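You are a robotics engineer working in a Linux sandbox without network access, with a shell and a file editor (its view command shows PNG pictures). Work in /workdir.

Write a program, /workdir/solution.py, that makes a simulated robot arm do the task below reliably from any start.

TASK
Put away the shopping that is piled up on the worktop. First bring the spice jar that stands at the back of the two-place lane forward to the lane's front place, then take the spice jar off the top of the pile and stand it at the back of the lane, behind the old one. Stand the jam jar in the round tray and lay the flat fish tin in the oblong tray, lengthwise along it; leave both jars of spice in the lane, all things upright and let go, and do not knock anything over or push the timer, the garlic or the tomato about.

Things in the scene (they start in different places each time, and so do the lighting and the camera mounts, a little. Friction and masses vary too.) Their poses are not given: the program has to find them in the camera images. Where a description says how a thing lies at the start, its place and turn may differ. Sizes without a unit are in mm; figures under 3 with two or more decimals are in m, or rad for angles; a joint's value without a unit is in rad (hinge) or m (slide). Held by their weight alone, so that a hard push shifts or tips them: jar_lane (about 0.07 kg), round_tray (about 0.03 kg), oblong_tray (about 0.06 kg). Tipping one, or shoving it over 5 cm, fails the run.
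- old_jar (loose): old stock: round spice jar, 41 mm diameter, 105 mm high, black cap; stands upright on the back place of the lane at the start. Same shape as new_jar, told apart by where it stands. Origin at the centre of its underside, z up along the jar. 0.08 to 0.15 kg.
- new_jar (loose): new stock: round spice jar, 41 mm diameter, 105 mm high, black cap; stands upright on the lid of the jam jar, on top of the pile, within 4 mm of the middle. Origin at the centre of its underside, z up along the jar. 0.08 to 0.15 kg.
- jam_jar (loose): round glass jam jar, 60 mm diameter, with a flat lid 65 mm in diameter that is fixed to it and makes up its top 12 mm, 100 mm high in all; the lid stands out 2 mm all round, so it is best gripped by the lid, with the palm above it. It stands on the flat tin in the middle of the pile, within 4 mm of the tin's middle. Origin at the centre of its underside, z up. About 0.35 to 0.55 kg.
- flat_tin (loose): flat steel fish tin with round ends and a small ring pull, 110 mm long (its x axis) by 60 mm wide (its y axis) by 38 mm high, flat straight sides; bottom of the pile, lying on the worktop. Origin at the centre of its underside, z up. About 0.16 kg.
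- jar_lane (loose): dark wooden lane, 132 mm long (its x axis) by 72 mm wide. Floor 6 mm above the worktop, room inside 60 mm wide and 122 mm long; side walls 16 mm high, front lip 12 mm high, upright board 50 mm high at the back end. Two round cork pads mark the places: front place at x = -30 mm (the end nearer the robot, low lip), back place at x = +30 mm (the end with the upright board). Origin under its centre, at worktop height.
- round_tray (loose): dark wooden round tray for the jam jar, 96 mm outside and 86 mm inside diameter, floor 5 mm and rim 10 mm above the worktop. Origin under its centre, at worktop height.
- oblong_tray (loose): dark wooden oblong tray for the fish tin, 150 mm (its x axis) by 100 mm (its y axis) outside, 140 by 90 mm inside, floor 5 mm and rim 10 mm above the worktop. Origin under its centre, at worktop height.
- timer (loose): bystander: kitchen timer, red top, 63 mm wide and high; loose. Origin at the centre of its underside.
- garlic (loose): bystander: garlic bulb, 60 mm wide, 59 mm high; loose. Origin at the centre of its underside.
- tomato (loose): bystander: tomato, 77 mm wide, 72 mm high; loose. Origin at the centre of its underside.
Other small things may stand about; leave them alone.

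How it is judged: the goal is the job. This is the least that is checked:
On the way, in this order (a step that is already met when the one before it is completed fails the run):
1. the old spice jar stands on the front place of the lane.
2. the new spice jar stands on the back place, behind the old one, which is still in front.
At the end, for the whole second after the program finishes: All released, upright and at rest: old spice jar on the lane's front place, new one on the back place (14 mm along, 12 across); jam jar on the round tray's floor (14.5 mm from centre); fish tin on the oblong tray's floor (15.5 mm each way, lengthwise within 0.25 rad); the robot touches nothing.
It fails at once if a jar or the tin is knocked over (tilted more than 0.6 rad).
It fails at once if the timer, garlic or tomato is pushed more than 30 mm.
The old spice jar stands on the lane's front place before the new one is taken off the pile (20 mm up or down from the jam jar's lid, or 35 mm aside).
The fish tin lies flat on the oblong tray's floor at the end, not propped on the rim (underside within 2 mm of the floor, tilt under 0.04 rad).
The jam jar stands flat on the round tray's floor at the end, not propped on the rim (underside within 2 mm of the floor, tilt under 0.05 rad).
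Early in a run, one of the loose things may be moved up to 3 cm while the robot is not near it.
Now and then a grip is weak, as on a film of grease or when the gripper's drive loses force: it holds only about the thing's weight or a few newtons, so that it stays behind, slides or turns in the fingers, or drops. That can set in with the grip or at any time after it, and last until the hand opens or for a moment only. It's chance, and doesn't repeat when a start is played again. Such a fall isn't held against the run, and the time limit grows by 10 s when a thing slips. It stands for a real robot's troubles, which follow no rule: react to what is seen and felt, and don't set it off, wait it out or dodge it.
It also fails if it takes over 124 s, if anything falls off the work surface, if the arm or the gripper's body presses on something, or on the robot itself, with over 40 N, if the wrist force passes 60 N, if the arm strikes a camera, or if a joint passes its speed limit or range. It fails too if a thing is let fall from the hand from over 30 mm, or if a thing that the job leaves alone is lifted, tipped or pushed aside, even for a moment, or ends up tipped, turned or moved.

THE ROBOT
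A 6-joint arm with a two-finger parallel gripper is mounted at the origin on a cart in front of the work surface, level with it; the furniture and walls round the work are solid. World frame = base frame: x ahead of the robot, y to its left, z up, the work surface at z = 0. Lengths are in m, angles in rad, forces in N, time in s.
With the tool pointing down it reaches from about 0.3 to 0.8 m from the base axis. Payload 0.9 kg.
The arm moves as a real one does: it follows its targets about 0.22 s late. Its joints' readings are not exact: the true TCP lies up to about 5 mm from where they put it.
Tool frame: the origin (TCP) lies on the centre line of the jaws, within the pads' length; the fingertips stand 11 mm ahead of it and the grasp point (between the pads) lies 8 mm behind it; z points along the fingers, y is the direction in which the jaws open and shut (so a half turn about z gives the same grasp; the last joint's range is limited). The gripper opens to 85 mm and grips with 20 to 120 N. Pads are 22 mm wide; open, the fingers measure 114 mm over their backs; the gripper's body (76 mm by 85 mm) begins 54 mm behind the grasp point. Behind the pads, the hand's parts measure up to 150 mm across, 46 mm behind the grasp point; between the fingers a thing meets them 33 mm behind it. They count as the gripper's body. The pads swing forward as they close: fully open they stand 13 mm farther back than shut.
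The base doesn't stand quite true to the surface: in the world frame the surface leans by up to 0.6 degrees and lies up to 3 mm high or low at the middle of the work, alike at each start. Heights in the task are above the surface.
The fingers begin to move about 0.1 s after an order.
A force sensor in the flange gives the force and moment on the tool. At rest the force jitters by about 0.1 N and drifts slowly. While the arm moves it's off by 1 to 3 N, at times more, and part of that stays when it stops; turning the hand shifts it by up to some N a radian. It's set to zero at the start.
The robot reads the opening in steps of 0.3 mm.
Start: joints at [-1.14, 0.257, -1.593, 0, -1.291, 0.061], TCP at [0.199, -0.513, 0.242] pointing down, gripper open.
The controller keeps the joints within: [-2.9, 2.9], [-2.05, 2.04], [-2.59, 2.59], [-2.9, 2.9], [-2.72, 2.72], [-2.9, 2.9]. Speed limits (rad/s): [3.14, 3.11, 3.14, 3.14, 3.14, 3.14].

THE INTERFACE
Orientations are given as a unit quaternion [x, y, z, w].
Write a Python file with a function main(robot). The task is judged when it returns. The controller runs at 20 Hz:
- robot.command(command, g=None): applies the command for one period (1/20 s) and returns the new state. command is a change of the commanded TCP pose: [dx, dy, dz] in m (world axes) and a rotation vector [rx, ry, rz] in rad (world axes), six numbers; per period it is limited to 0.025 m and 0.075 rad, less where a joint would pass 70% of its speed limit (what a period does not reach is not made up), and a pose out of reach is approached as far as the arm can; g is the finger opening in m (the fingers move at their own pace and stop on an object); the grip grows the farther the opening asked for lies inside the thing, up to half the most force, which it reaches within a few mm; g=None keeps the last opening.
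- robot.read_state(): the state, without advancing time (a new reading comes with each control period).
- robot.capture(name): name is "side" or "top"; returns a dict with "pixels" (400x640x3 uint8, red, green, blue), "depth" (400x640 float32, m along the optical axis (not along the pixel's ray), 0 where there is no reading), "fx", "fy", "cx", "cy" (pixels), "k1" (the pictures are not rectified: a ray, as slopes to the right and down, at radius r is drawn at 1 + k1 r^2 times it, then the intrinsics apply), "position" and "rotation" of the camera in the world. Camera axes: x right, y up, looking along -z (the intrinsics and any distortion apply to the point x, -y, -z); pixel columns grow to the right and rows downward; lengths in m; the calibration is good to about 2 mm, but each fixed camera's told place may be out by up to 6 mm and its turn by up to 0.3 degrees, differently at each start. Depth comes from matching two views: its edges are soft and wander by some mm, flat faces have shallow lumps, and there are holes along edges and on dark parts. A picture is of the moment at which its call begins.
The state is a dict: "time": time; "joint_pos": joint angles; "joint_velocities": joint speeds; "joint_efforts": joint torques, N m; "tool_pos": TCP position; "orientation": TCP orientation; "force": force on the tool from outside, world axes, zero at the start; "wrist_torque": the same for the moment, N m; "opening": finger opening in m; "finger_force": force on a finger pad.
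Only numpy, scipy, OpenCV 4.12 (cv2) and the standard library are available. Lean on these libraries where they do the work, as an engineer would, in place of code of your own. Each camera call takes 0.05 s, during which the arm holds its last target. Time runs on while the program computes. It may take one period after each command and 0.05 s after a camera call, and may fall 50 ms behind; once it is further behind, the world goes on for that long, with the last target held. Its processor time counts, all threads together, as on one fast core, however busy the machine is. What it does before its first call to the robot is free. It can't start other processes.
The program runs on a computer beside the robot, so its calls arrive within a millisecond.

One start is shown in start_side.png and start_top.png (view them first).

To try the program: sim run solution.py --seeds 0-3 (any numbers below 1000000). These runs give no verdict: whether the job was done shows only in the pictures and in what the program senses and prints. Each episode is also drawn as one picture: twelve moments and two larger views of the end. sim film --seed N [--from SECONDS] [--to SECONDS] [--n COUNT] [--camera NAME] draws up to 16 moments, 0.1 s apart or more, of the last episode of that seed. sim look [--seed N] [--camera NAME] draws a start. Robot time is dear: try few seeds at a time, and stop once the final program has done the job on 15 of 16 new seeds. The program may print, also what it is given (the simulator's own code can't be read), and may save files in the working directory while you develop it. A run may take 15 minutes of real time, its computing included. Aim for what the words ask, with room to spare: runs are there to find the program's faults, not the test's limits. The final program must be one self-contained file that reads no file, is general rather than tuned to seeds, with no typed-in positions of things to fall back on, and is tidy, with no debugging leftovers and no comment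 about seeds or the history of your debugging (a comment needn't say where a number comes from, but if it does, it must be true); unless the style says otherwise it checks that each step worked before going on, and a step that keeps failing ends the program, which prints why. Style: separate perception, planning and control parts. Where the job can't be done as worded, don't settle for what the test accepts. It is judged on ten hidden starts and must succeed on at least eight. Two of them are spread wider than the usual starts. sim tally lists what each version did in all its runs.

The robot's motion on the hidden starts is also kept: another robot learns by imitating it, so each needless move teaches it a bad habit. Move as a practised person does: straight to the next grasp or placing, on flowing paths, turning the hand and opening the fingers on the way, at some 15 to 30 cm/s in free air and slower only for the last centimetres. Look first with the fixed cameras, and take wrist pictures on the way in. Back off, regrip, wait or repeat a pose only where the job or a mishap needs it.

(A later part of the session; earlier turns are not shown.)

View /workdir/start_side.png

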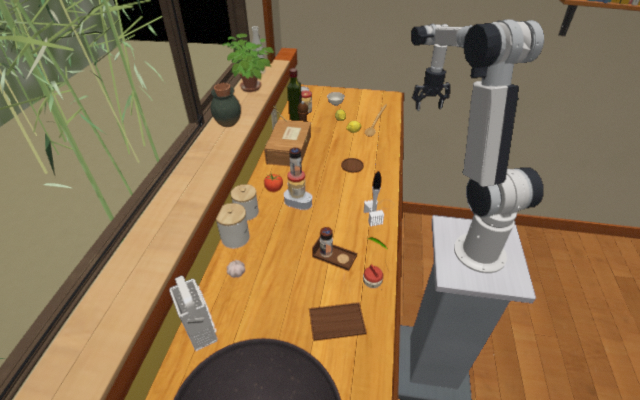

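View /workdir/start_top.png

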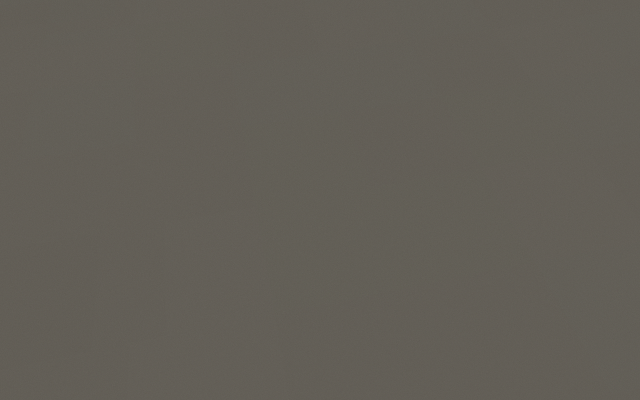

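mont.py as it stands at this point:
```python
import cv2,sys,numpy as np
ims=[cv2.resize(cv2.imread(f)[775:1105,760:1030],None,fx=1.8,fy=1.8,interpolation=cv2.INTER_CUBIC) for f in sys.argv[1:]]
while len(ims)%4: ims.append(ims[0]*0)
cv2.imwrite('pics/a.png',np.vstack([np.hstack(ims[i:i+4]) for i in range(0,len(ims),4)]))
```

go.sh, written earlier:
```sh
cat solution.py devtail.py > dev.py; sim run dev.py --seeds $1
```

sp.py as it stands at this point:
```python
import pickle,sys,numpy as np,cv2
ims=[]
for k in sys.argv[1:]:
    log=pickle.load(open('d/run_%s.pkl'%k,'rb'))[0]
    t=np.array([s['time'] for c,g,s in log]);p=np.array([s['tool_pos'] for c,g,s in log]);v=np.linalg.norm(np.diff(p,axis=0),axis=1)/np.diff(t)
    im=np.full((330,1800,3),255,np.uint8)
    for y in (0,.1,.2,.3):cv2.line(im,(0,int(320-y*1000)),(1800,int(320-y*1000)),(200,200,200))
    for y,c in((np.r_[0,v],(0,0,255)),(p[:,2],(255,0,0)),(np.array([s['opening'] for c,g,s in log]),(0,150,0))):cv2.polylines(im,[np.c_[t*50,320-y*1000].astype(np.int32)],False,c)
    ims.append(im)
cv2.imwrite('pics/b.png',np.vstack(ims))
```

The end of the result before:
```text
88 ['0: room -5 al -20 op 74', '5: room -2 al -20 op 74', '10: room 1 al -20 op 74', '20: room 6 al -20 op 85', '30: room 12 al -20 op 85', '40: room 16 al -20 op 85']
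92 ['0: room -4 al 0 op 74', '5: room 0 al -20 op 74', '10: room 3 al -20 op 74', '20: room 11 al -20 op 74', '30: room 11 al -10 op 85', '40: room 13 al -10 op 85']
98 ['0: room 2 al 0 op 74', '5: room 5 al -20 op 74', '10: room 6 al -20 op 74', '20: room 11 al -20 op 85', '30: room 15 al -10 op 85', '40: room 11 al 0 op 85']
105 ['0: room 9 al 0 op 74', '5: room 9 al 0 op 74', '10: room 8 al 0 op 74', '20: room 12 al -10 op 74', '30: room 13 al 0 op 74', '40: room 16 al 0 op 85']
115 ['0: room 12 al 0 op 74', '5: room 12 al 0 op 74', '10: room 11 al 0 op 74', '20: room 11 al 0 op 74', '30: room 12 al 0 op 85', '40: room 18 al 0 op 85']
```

```bash
cd /workdir; bash go.sh 300; (cat solution.py devtail.py; echo "TIN_GRIPS=(0.020,)") > dev2.py; sim run dev2.py --seeds 206
```

```text
seed 300: ran (28.27 s, 0.47 s of it while the program computed)
  peaks (forces smoothed over 0.04 s; joint_speed as a share of its limit): {'wrist_N': 21.22, 'joint_speed': 0.39}
  printed:
    5.38 grip True 39.1 63 F [ 2.   0.6 18.2] err [0.7, -0.1, 1.3]
    7.38 release at [518.1, 278.2, 94.2] Fz [-1.7 -1.7 -1.2 11.1 11. ]
    10.53 grip True 39.1 66 F [-2.1  0.  22.8] err [0.4, -0.2, 1.2]
    13.78 release at [576.4, 268.0, 94.9] Fz [-0.1 -0.5 -0.8  5.8  9.1]
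    14.78 MOVED round_tray None [24.9, -0.5, 0.0] 0.31
    16.57 grip True 62.7 66 F [-1.4 -0.5 21.4] err [0.8, -0.4, 1.7]
    18.82 release at [622.3, 70.4, 88.8] Fz [-3.5 -3.3 -3.   7.6  6.9]
    22.57 grip True 59.1 67 F [-0.1  0.  18.6] err [0.7, -0.4, 1.5]
    25.68 release at [601.7, -198.4, 24.1] Fz [-0.9 -1.3 -1.   6.4 11.3]
    Put away: old_jar (0 mm off centre), new_jar (2 mm off centre), jam_jar (9 mm off centre), tin (3 mm off centre)
    26.88 END old_jar [0.0, 0.3] s0.77 | new_jar [-0.4, 1.8] s0.69 | jam_jar [-4.7, 7.9] s0.85 | tin [1.2, 2.9] s0.79 yaw 0.02
    scale 0.0016 z0 -0.7 bias 0.7
    d/run_0.3928.pkl
seed 300 drawn, picture: /workdir/pics/film_77_300.png
1 run
seed 206: ran (38.51 s, 0.36 s of it while the program computed)
  peaks (forces smoothed over 0.04 s; joint_speed as a share of its limit): {'wrist_N': 21.57, 'joint_speed': 0.27}
  printed:
    5.76 grip True 39.1 61 F [-1.2  0.1 12.8] err [0.3, -0.1, 1.2]
    7.76 release at [498.9, 441.0, 94.3] Fz [-0.  -0.1 -1.   4.4  7.5]
    12.81 grip True 39.1 65 F [-1.5  3.2 21.3] err [0.4, -0.3, 1.2]
    18.31 release at [558.1, 433.9, 95.6] Fz [-0.1 -0.4  0.2  5.7  7. ]
    20.36 MOVED round_tray None [-13.3, 14.4, 0.0] 0.82
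    23.06 grip True 62.7 65 F [-1.9  1.2 22.4] err [0.8, -0.6, 1.7]
    26.91 release at [652.9, 201.8, 89.5] Fz [-4.  -3.7 -3.1  5.4  5.6]
    30.96 grip True 58.8 64 F [-9.5  6.8 21.5] err [0.5, -0.6, 1.6]
    35.91 release at [689.3, 22.6, 25.0] Fz [-1.  -1.5 -1.2  9.2 10.2]
    Put away: old_jar (0 mm off centre), new_jar (2 mm off centre), jam_jar (1 mm off centre), tin (4 mm off centre)
    37.11 END old_jar [0.3, -0.2] s0.49 | new_jar [2.3, -1.8] s0.52 | jam_jar [-0.2, -0.8] s0.75 | tin [-3.5, -1.2] s0.81 yaw -0.00
    scale 0.0016 z0 -0.6 bias 0.0
    d/run_0.3976.pkl
seed 206 drawn, picture: /workdir/pics/film_78_206.png
1 run
```

```bash
cd /workdir; md5sum solution.py; sim run solution.py --seeds 400-407 | tee r1.txt | grep -v -E "drawn|printed"; python3 mont.py $(grep -o '/workdir/pics/film.*' r1.txt)
```

View /workdir/pics/a.png

```text
b5a587d64ad0d33a7590a0aa839bb19f  solution.py
seed 400: ran (32.27 s, 0.53 s of it while the program computed)
  peaks (forces smoothed over 0.04 s; joint_speed as a share of its limit): {'wrist_N': 22.56, 'joint_speed': 0.3}
    Put away: old_jar (0 mm off centre), new_jar (0 mm off centre), jam_jar (2 mm off centre), tin (3 mm off centre)
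seed 401: ran (36.56 s, 0.46 s of it while the program computed)
  peaks (forces smoothed over 0.04 s; joint_speed as a share of its limit): {'wrist_N': 23.51, 'joint_speed': 0.22}
    Put away: old_jar (1 mm off centre), new_jar (1 mm off centre), jam_jar (3 mm off centre), tin (2 mm off centre)
seed 402: ran (32.47 s, 0.27 s of it while the program computed)
  peaks (forces smoothed over 0.04 s; joint_speed as a share of its limit): {'wrist_N': 28.17, 'joint_speed': 0.34}
    new_jar: the grip went weak
    Put away: old_jar (0 mm off centre), new_jar (1 mm off centre), jam_jar (2 mm off centre), tin (1 mm off centre)
seed 403: ran (32.77 s, 0.42 s of it while the program computed)
  peaks (forces smoothed over 0.04 s; joint_speed as a share of its limit): {'wrist_N': 21.61, 'joint_speed': 0.42}
    Put away: old_jar (1 mm off centre), new_jar (1 mm off centre), jam_jar (1 mm off centre), tin (1 mm off centre)
seed 404: ran (30.88 s, 0.43 s of it while the program computed)
  peaks (forces smoothed over 0.04 s; joint_speed as a share of its limit): {'wrist_N': 22.27, 'joint_speed': 0.24}
    old_jar: the grip went weak
    Put away: old_jar (1 mm off centre), new_jar (2 mm off centre), jam_jar (1 mm off centre), tin (2 mm off centre)
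seed 405: ran (29.39 s, 0.54 s of it while the program computed)
  peaks (forces smoothed over 0.04 s; joint_speed as a share of its limit): {'wrist_N': 24.84, 'joint_speed': 0.18}
    Put away: old_jar (1 mm off centre), new_jar (1 mm off centre), jam_jar (0 mm off centre), tin (2 mm off centre)
seed 406: ran (29.29 s, 0.29 s of it while the program computed)
  peaks (forces smoothed over 0.04 s; joint_speed as a share of its limit): {'wrist_N': 22.55, 'joint_speed': 0.25}
    jam_jar: the grip went weak
    Put away: old_jar (2 mm off centre), new_jar (1 mm off centre), jam_jar (2 mm off centre), tin (3 mm off centre)
seed 407: ran (30.28 s, 0.43 s of it while the program computed)
  peaks (forces smoothed over 0.04 s; joint_speed as a share of its limit): {'wrist_N': 25.22, 'joint_speed': 0.38}
    jam_jar: the grip went weak
    Put away: old_jar (2 mm off centre), new_jar (1 mm off centre), jam_jar (2 mm off centre), tin (2 mm off centre)
8 run
```

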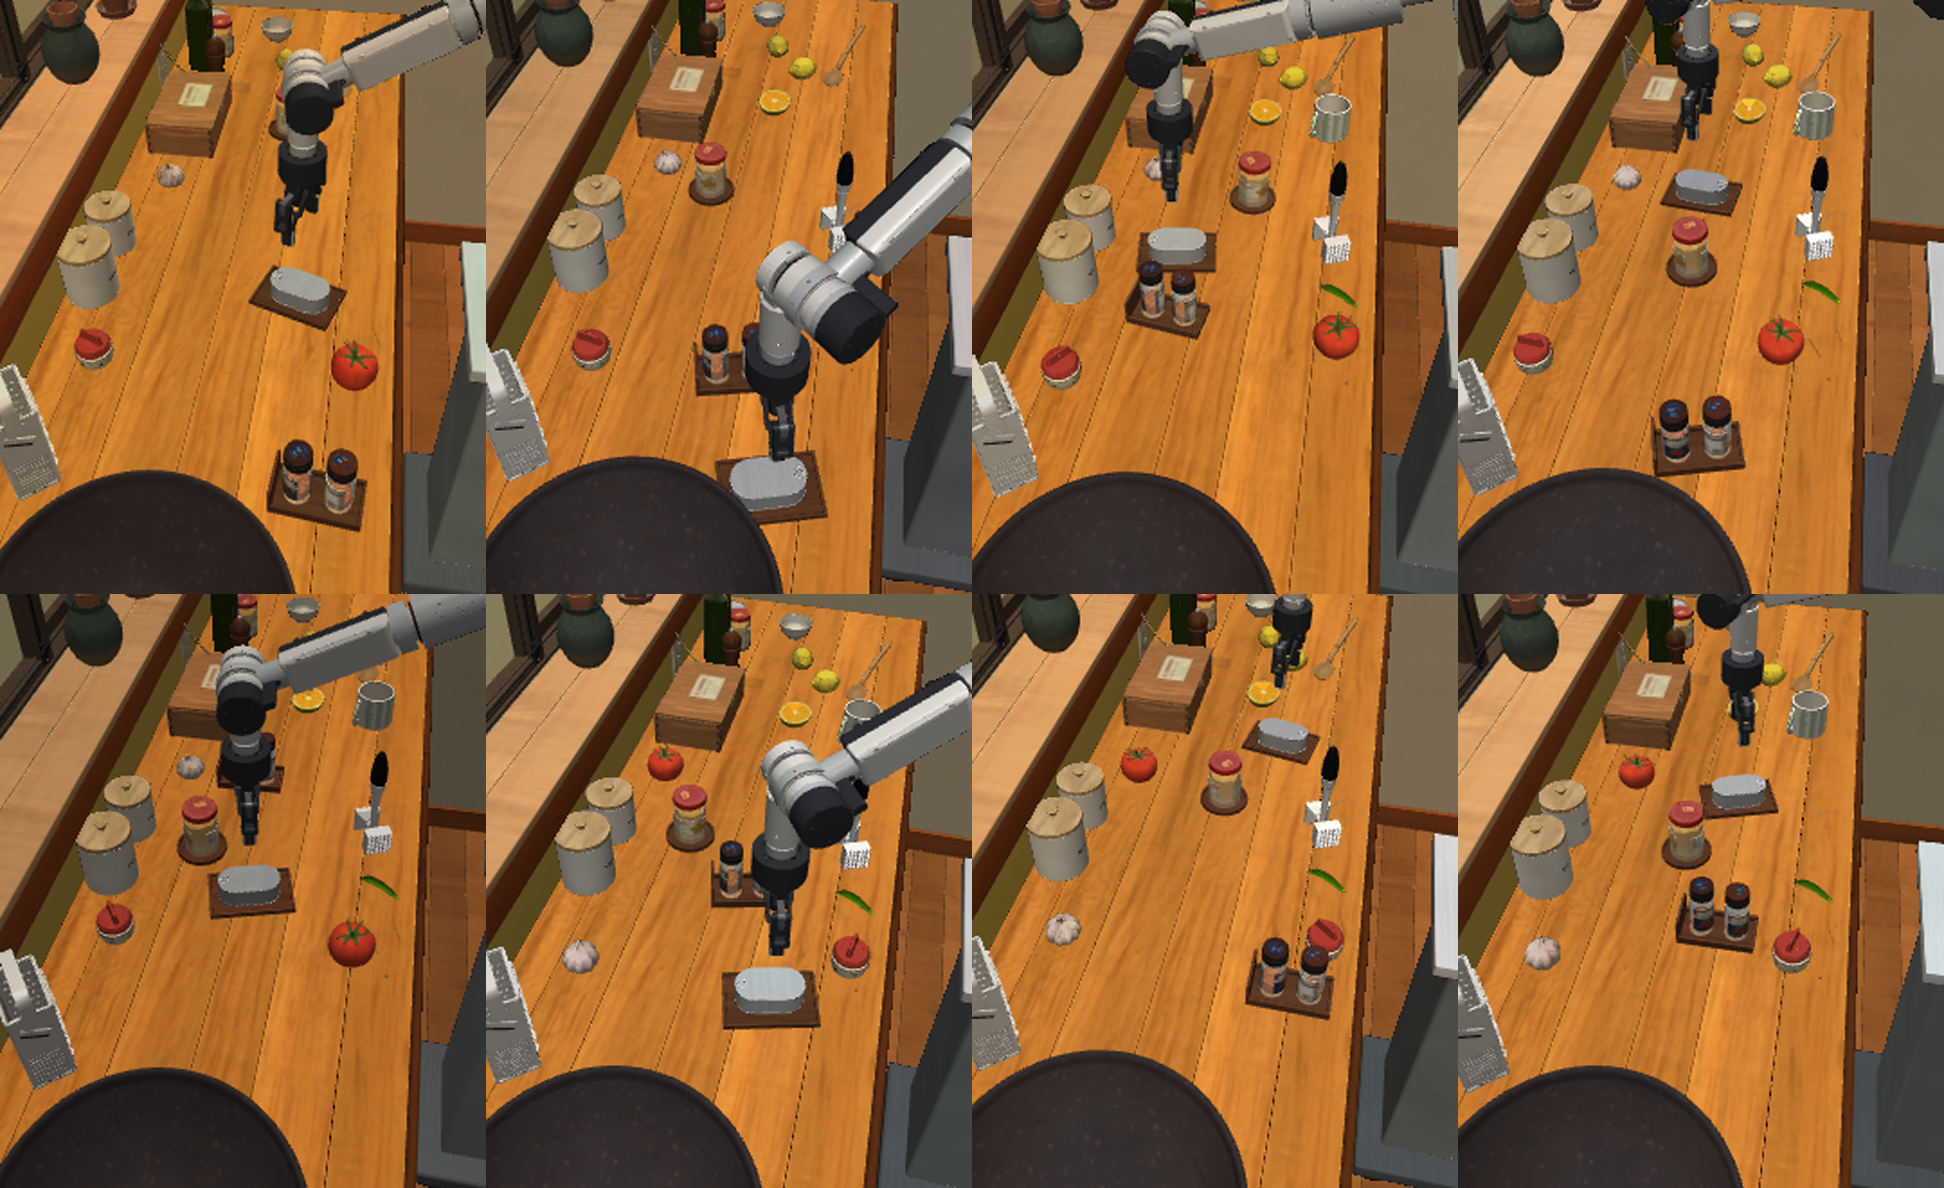

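```bash
cd /workdir; sim run solution.py --seeds 408-415 | tee r2.txt | grep -v -E "drawn|printed"; python3 mont.py $(grep -o '/workdir/pics/film.*' r2.txt)
python3 - <<'E'
import cv2,re,numpy as np
fs=[f for f in re.findall(r'/workdir/pics/film\S*',open('r1.txt').read()) if f[-7:-4] in('400','401','404','405')]
rows=[]
for f in fs:
    im=cv2.imread(f)
    rows.append(np.hstack([cv2.resize(im[r*225+45:r*225+215,c*300+80:c*300+210],None,fx=2.4,fy=2.4,interpolation=cv2.INTER_CUBIC) for r,c in((0,0),(1,3),(2,0),(2,1),(2,2))]))
cv2.imwrite('pics/b.png',np.vstack(rows))
E
```

View /workdir/pics/a.png

View /workdir/pics/b.png

```text
seed 408: ran (35.86 s, 0.46 s of it while the program computed)
  peaks (forces smoothed over 0.04 s; joint_speed as a share of its limit): {'wrist_N': 21.87, 'joint_speed': 0.28}
    jam_jar: the grip went weak
    Put away: old_jar (1 mm off centre), new_jar (1 mm off centre), jam_jar (1 mm off centre), tin (0 mm off centre)
seed 409: ran (31.4 s, 0.6 s of it while the program computed)
  peaks (forces smoothed over 0.04 s; joint_speed as a share of its limit): {'wrist_N': 21.93, 'joint_speed': 0.39}
    Put away: old_jar (1 mm off centre), new_jar (1 mm off centre), jam_jar (2 mm off centre), tin (1 mm off centre)
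seed 410: ran (31.75 s, 0.5 s of it while the program computed)
  peaks (forces smoothed over 0.04 s; joint_speed as a share of its limit): {'wrist_N': 21.75, 'joint_speed': 0.25}
    old_jar: the grip went weak
    Put away: old_jar (1 mm off centre), new_jar (3 mm off centre), jam_jar (1 mm off centre), tin (2 mm off centre)
seed 411: ran (28.23 s, 0.43 s of it while the program computed)
  peaks (forces smoothed over 0.04 s; joint_speed as a share of its limit): {'wrist_N': 21.76, 'joint_speed': 0.23}
    Put away: old_jar (0 mm off centre), new_jar (1 mm off centre), jam_jar (1 mm off centre), tin (2 mm off centre)
seed 412: ran (35.55 s, 0.4 s of it while the program computed)
  peaks (forces smoothed over 0.04 s; joint_speed as a share of its limit): {'wrist_N': 22.85, 'joint_speed': 0.38}
    Put away: old_jar (1 mm off centre), new_jar (3 mm off centre), jam_jar (2 mm off centre), tin (2 mm off centre)
seed 413: ran (31.0 s, 0.45 s of it while the program computed)
  peaks (forces smoothed over 0.04 s; joint_speed as a share of its limit): {'wrist_N': 22.53, 'joint_speed': 0.24}
    Put away: old_jar (1 mm off centre), new_jar (1 mm off centre), jam_jar (1 mm off centre), tin (2 mm off centre)
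seed 414: ran (38.32 s, 0.52 s of it while the program computed)
  peaks (forces smoothed over 0.04 s; joint_speed as a share of its limit): {'wrist_N': 22.88, 'joint_speed': 0.42}
    Put away: old_jar (1 mm off centre), new_jar (1 mm off centre), jam_jar (1 mm off centre), tin (5 mm off centre)
seed 415: ran (28.56 s, 0.41 s of it while the program computed)
  peaks (forces smoothed over 0.04 s; joint_speed as a share of its limit): {'wrist_N': 24.89, 'joint_speed': 0.26}
    Put away: old_jar (1 mm off centre), new_jar (1 mm off centre), jam_jar (1 mm off centre), tin (1 mm off centre)
8 run
```

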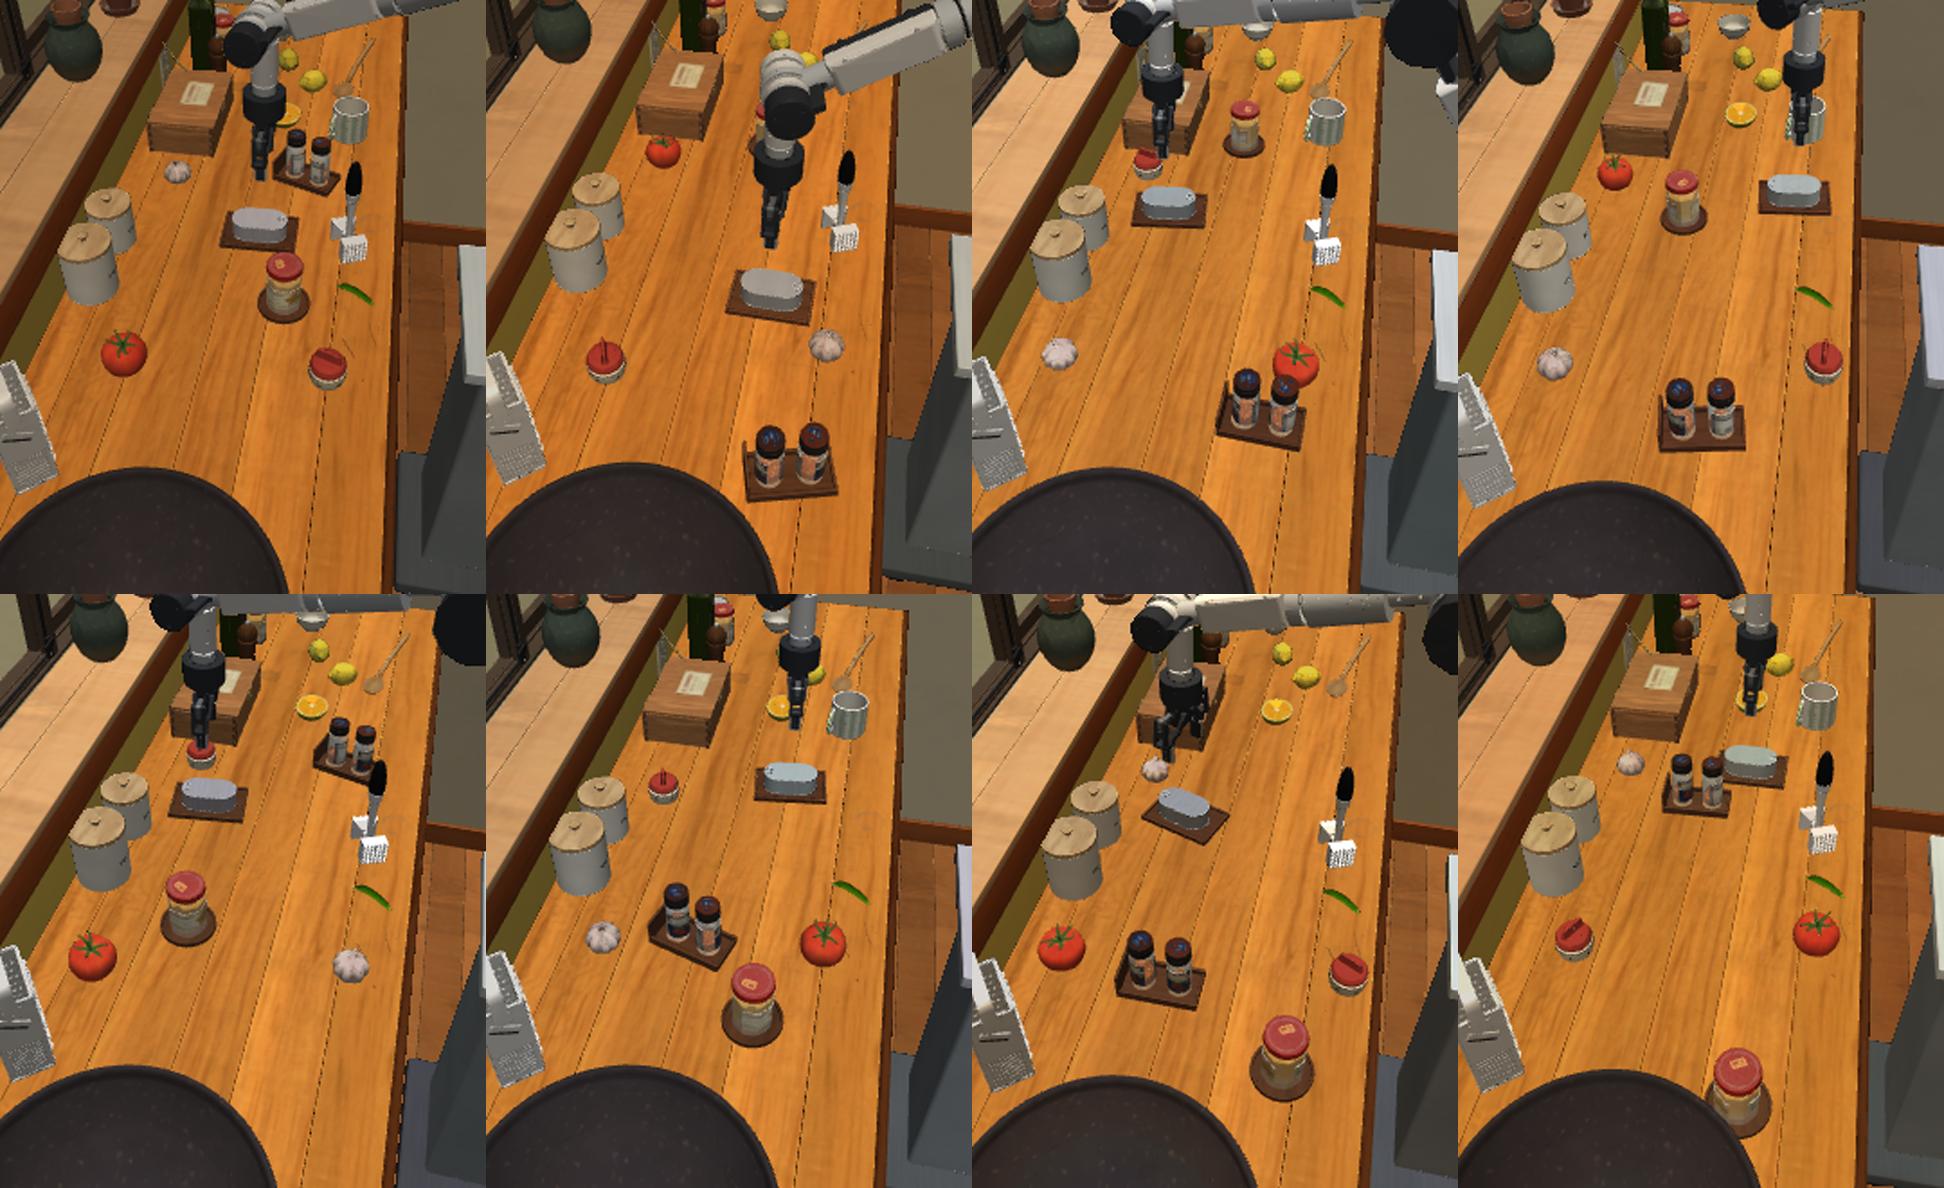

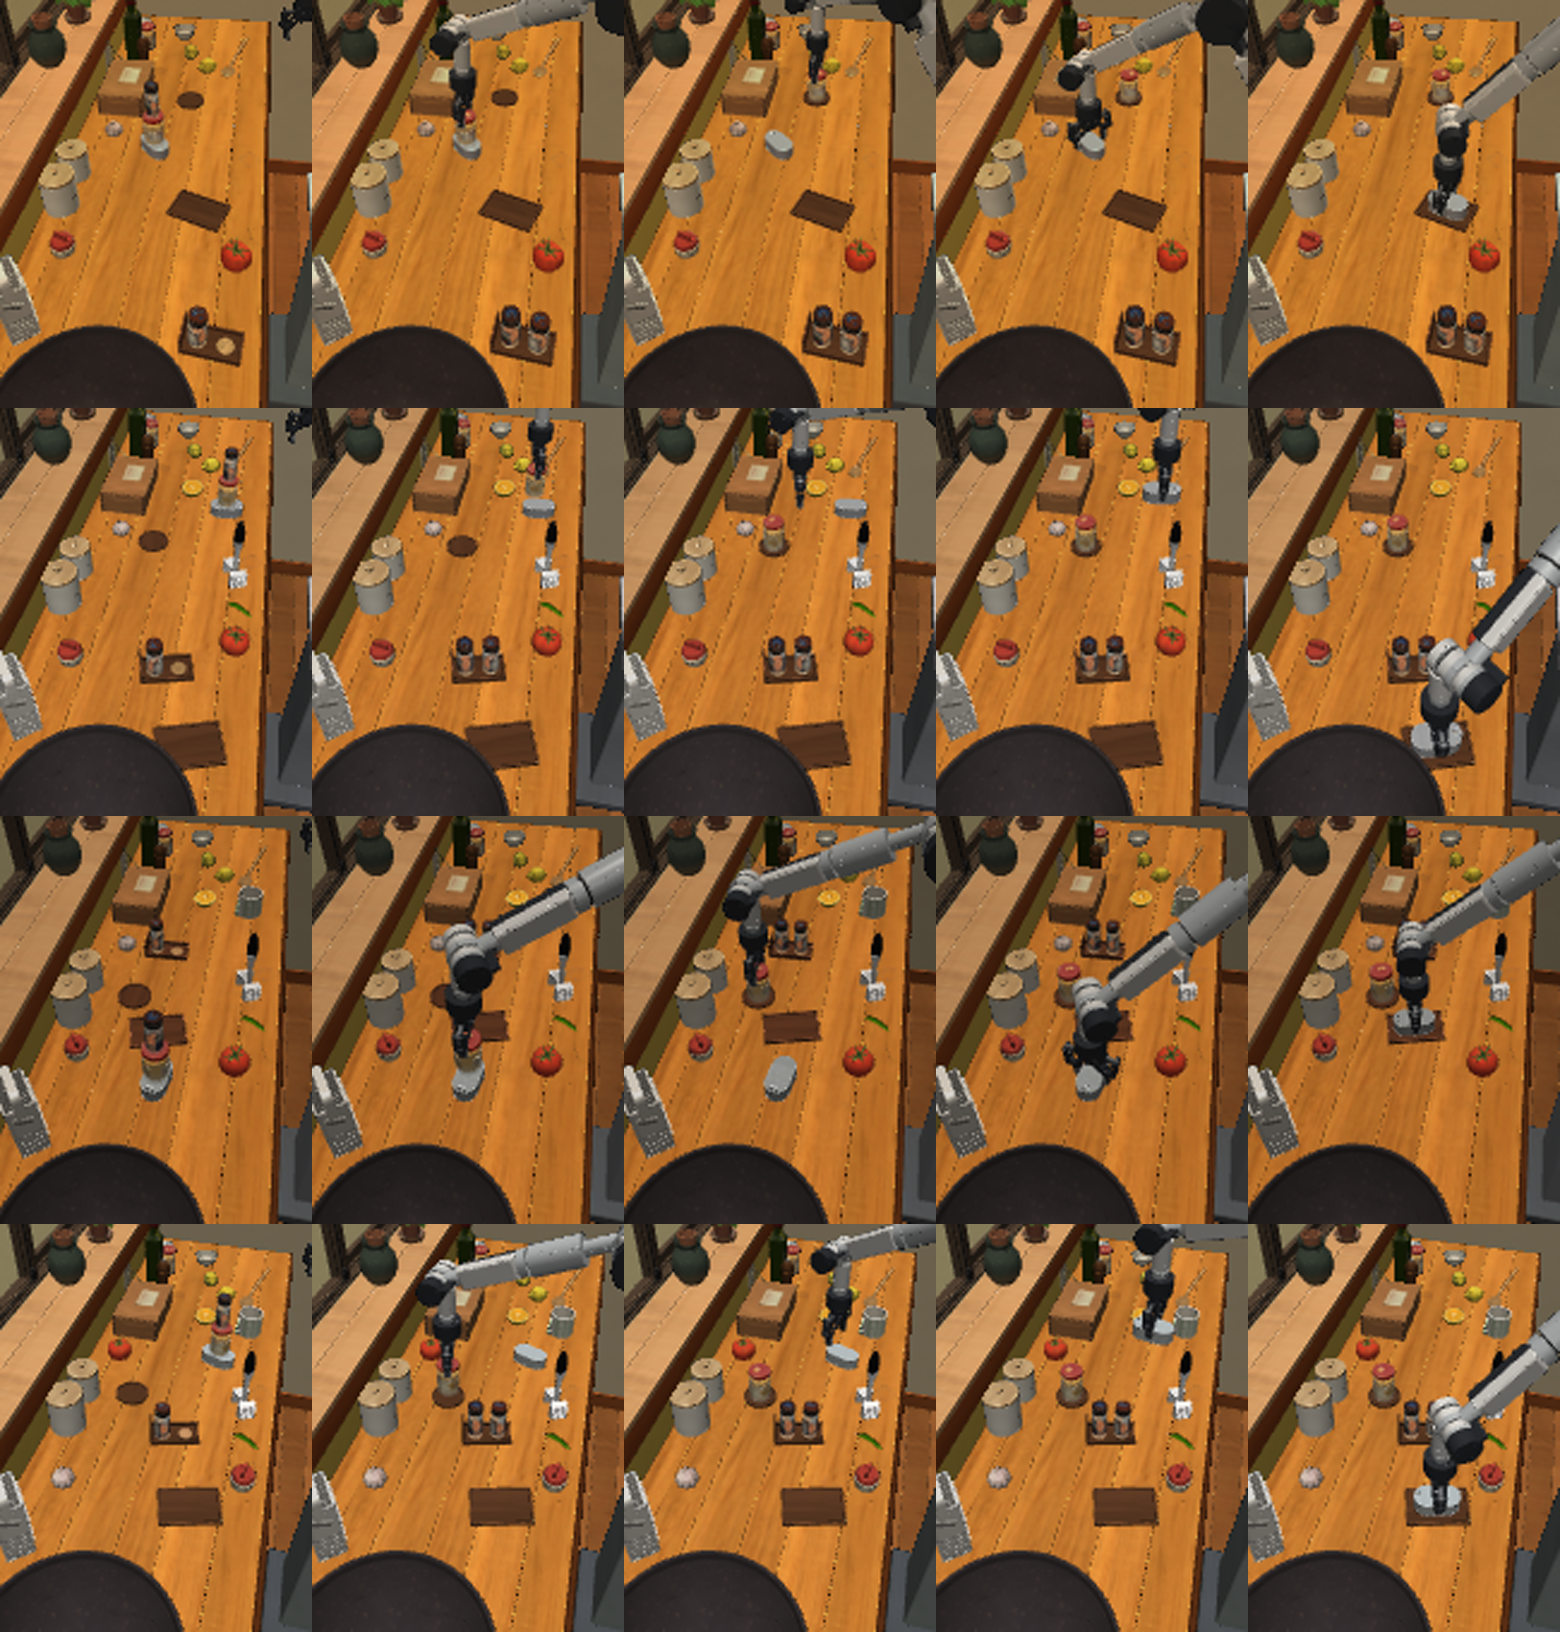

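```bash
cd /workdir; python3 - <<'E'
import cv2,re,numpy as np
fs=[f for f in re.findall(r'/workdir/pics/film\S*',open('r2.txt').read()) if f[-7:-4] in('409','412','414')]
rows=[]
for f in fs:
    im=cv2.imread(f)
    t=[cv2.resize(im[r*225+30:r*225+215,c*300+80:c*300+220],None,fx=1.8,fy=1.8,interpolation=cv2.INTER_CUBIC) for r in range(3) for c in range(4)]
    rows+=[np.hstack(t[:6]),np.hstack(t[6:])]
cv2.imwrite('pics/b.png',np.vstack(rows))
E
sim tally | tail -30; md5sum solution.py; grep -n -i -E "seed|debug|open\(|TODO" solution.py; python3 -m pyflakes solution.py 2>&1 | head
```

View /workdir/pics/b.png

```text
versions 1-10: 44 runs
version 11, dev.py: 2 runs, on seeds 17,25; peak wrist force 26 N, highest fall 69 mm, largest shift of a thing to be left alone 0 mm
version 12, solution.py: 8 runs, on seeds 100-107; peak wrist force 40 N, highest fall 0 mm, largest shift of a thing to be left alone 0 mm
version 13, dev.py: 1 runs, on seeds 101; peak wrist force 40 N, highest fall 0 mm, largest shift of a thing to be left alone 0 mm
version 14, solution.py: 8 runs, on seeds 200-207; peak wrist force 55 N, highest fall 0 mm, largest shift of a thing to be left alone 0 mm
version 15, dev.py: 2 runs, on seeds 5,206; peak wrist force 22 N, highest fall 0 mm, largest shift of a thing to be left alone 0 mm
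version 16, solution.py: 8 runs, on seeds 300-307; peak wrist force 28 N, highest fall 0 mm, largest shift of a thing to be left alone 0 mm
version 17, dev.py: 1 runs, on seeds 300; peak wrist force 27 N, highest fall 0 mm, largest shift of a thing to be left alone 0 mm
version 18, solution.py: 1 runs, on seeds 300; peak wrist force 23 N, highest fall 0 mm, largest shift of a thing to be left alone 0 mm
version 19, dev.py: 1 runs, on seeds 300; peak wrist force 23 N, highest fall 0 mm, largest shift of a thing to be left alone 0 mm
version 20, dev.py: 1 runs, on seeds 300; peak wrist force 21 N, highest fall 0 mm, largest shift of a thing to be left alone 0 mm
version 21, dev2.py: 1 runs, on seeds 206; peak wrist force 22 N, highest fall 0 mm, largest shift of a thing to be left alone 0 mm
version 22, solution.py as it stands: 16 runs, on seeds 400-415; peak wrist force 28 N, highest fall 0 mm, largest shift of a thing to be left alone 0 mm
b5a587d64ad0d33a7590a0aa839bb19f  solution.py
```

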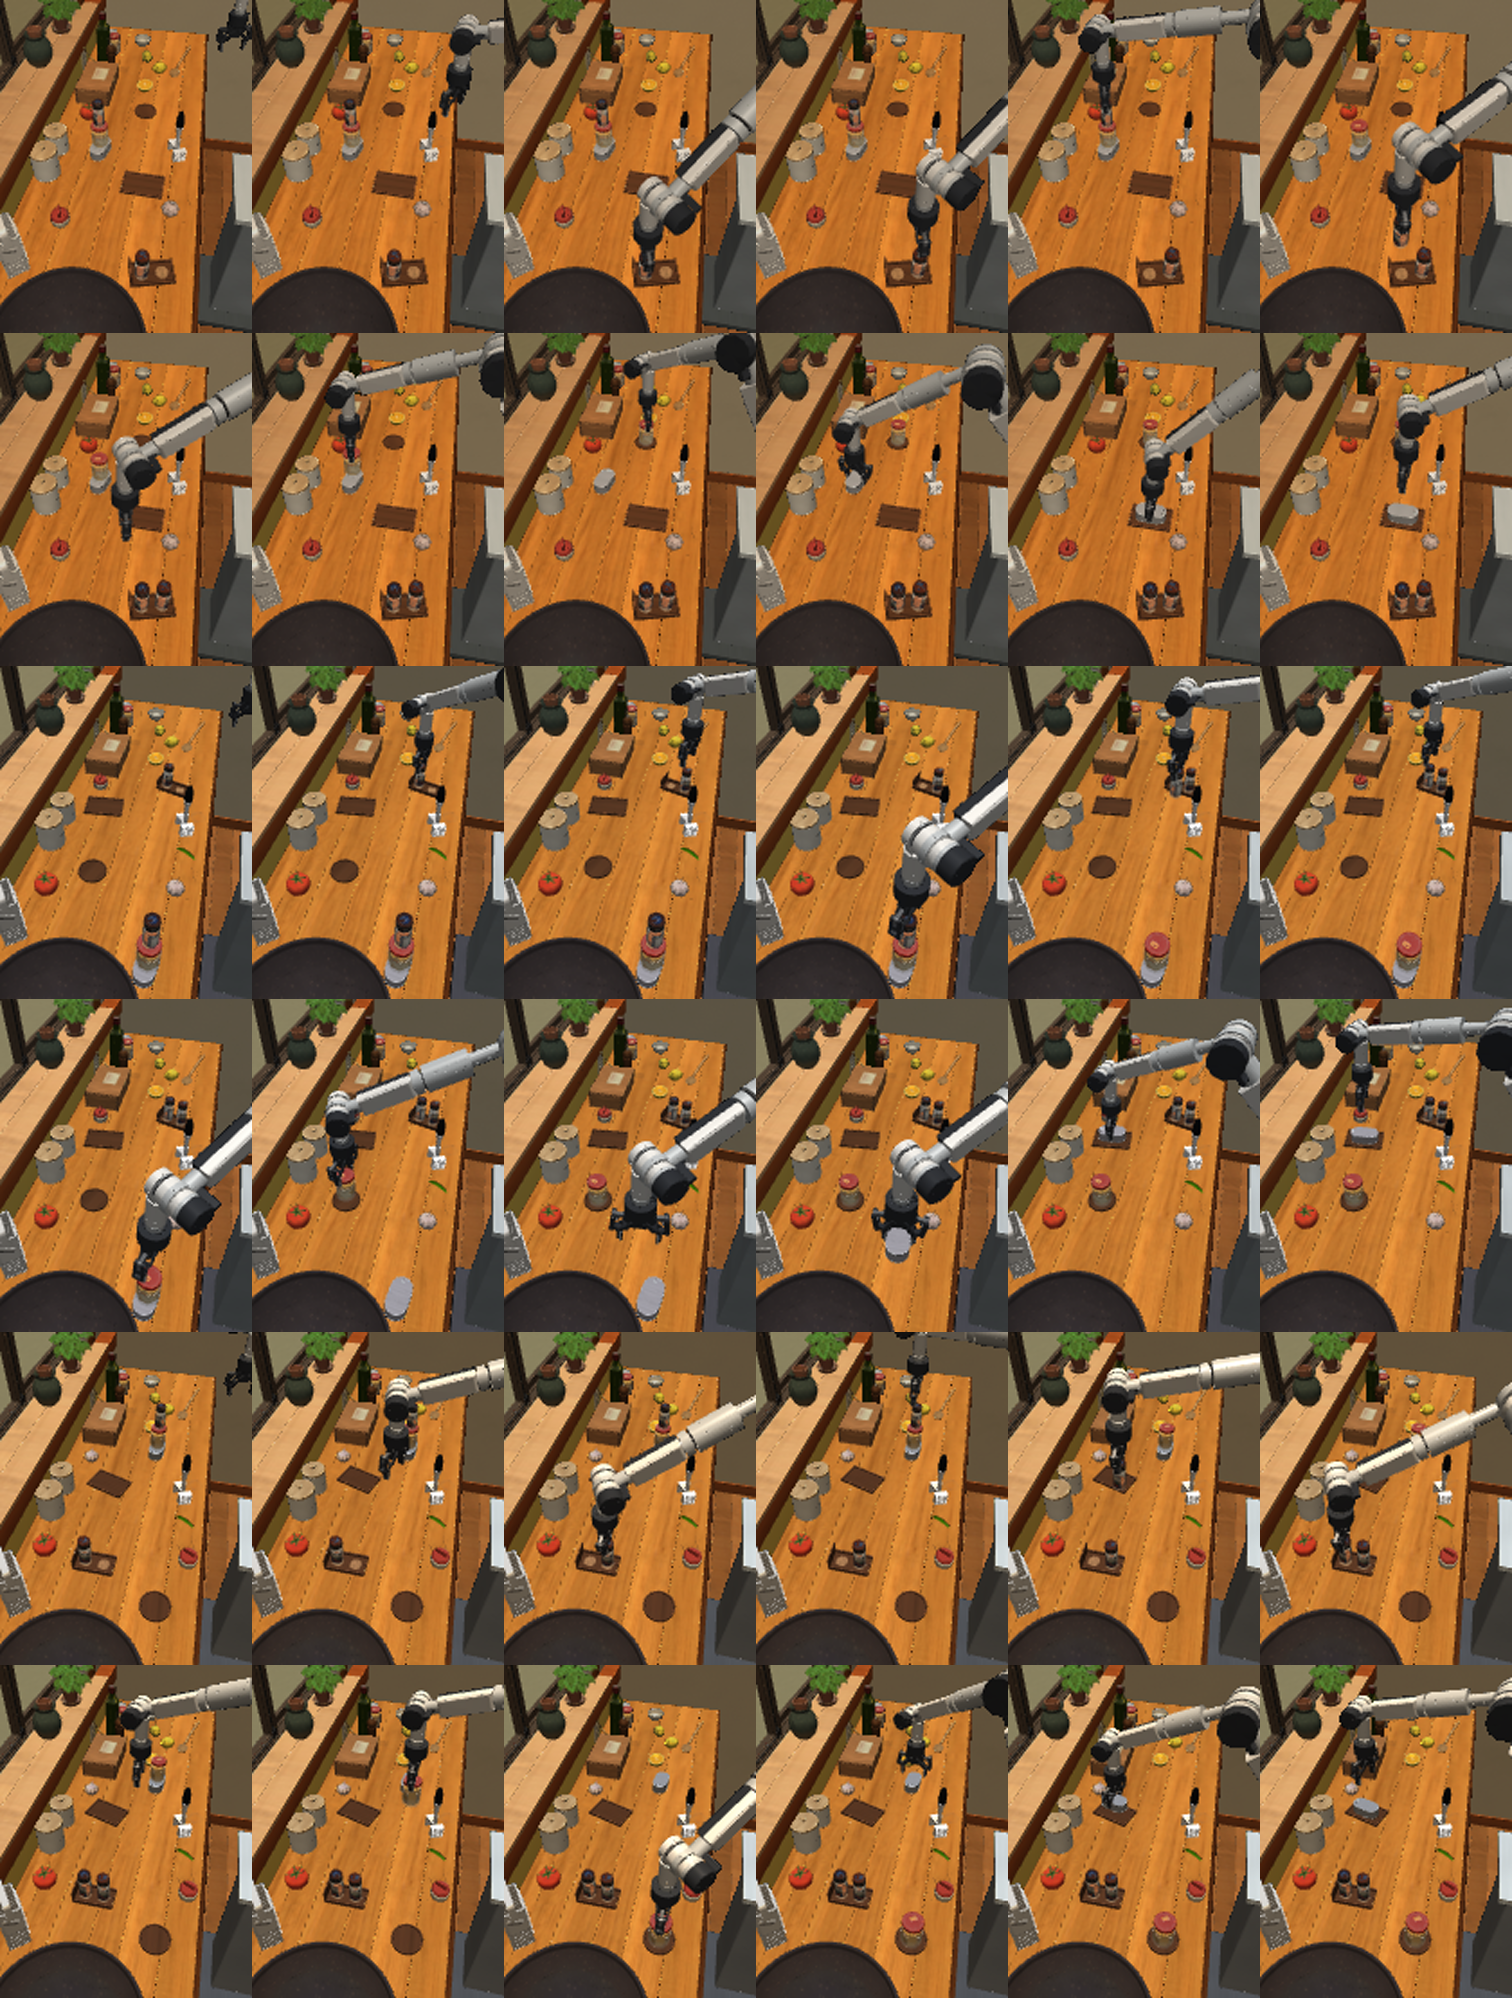

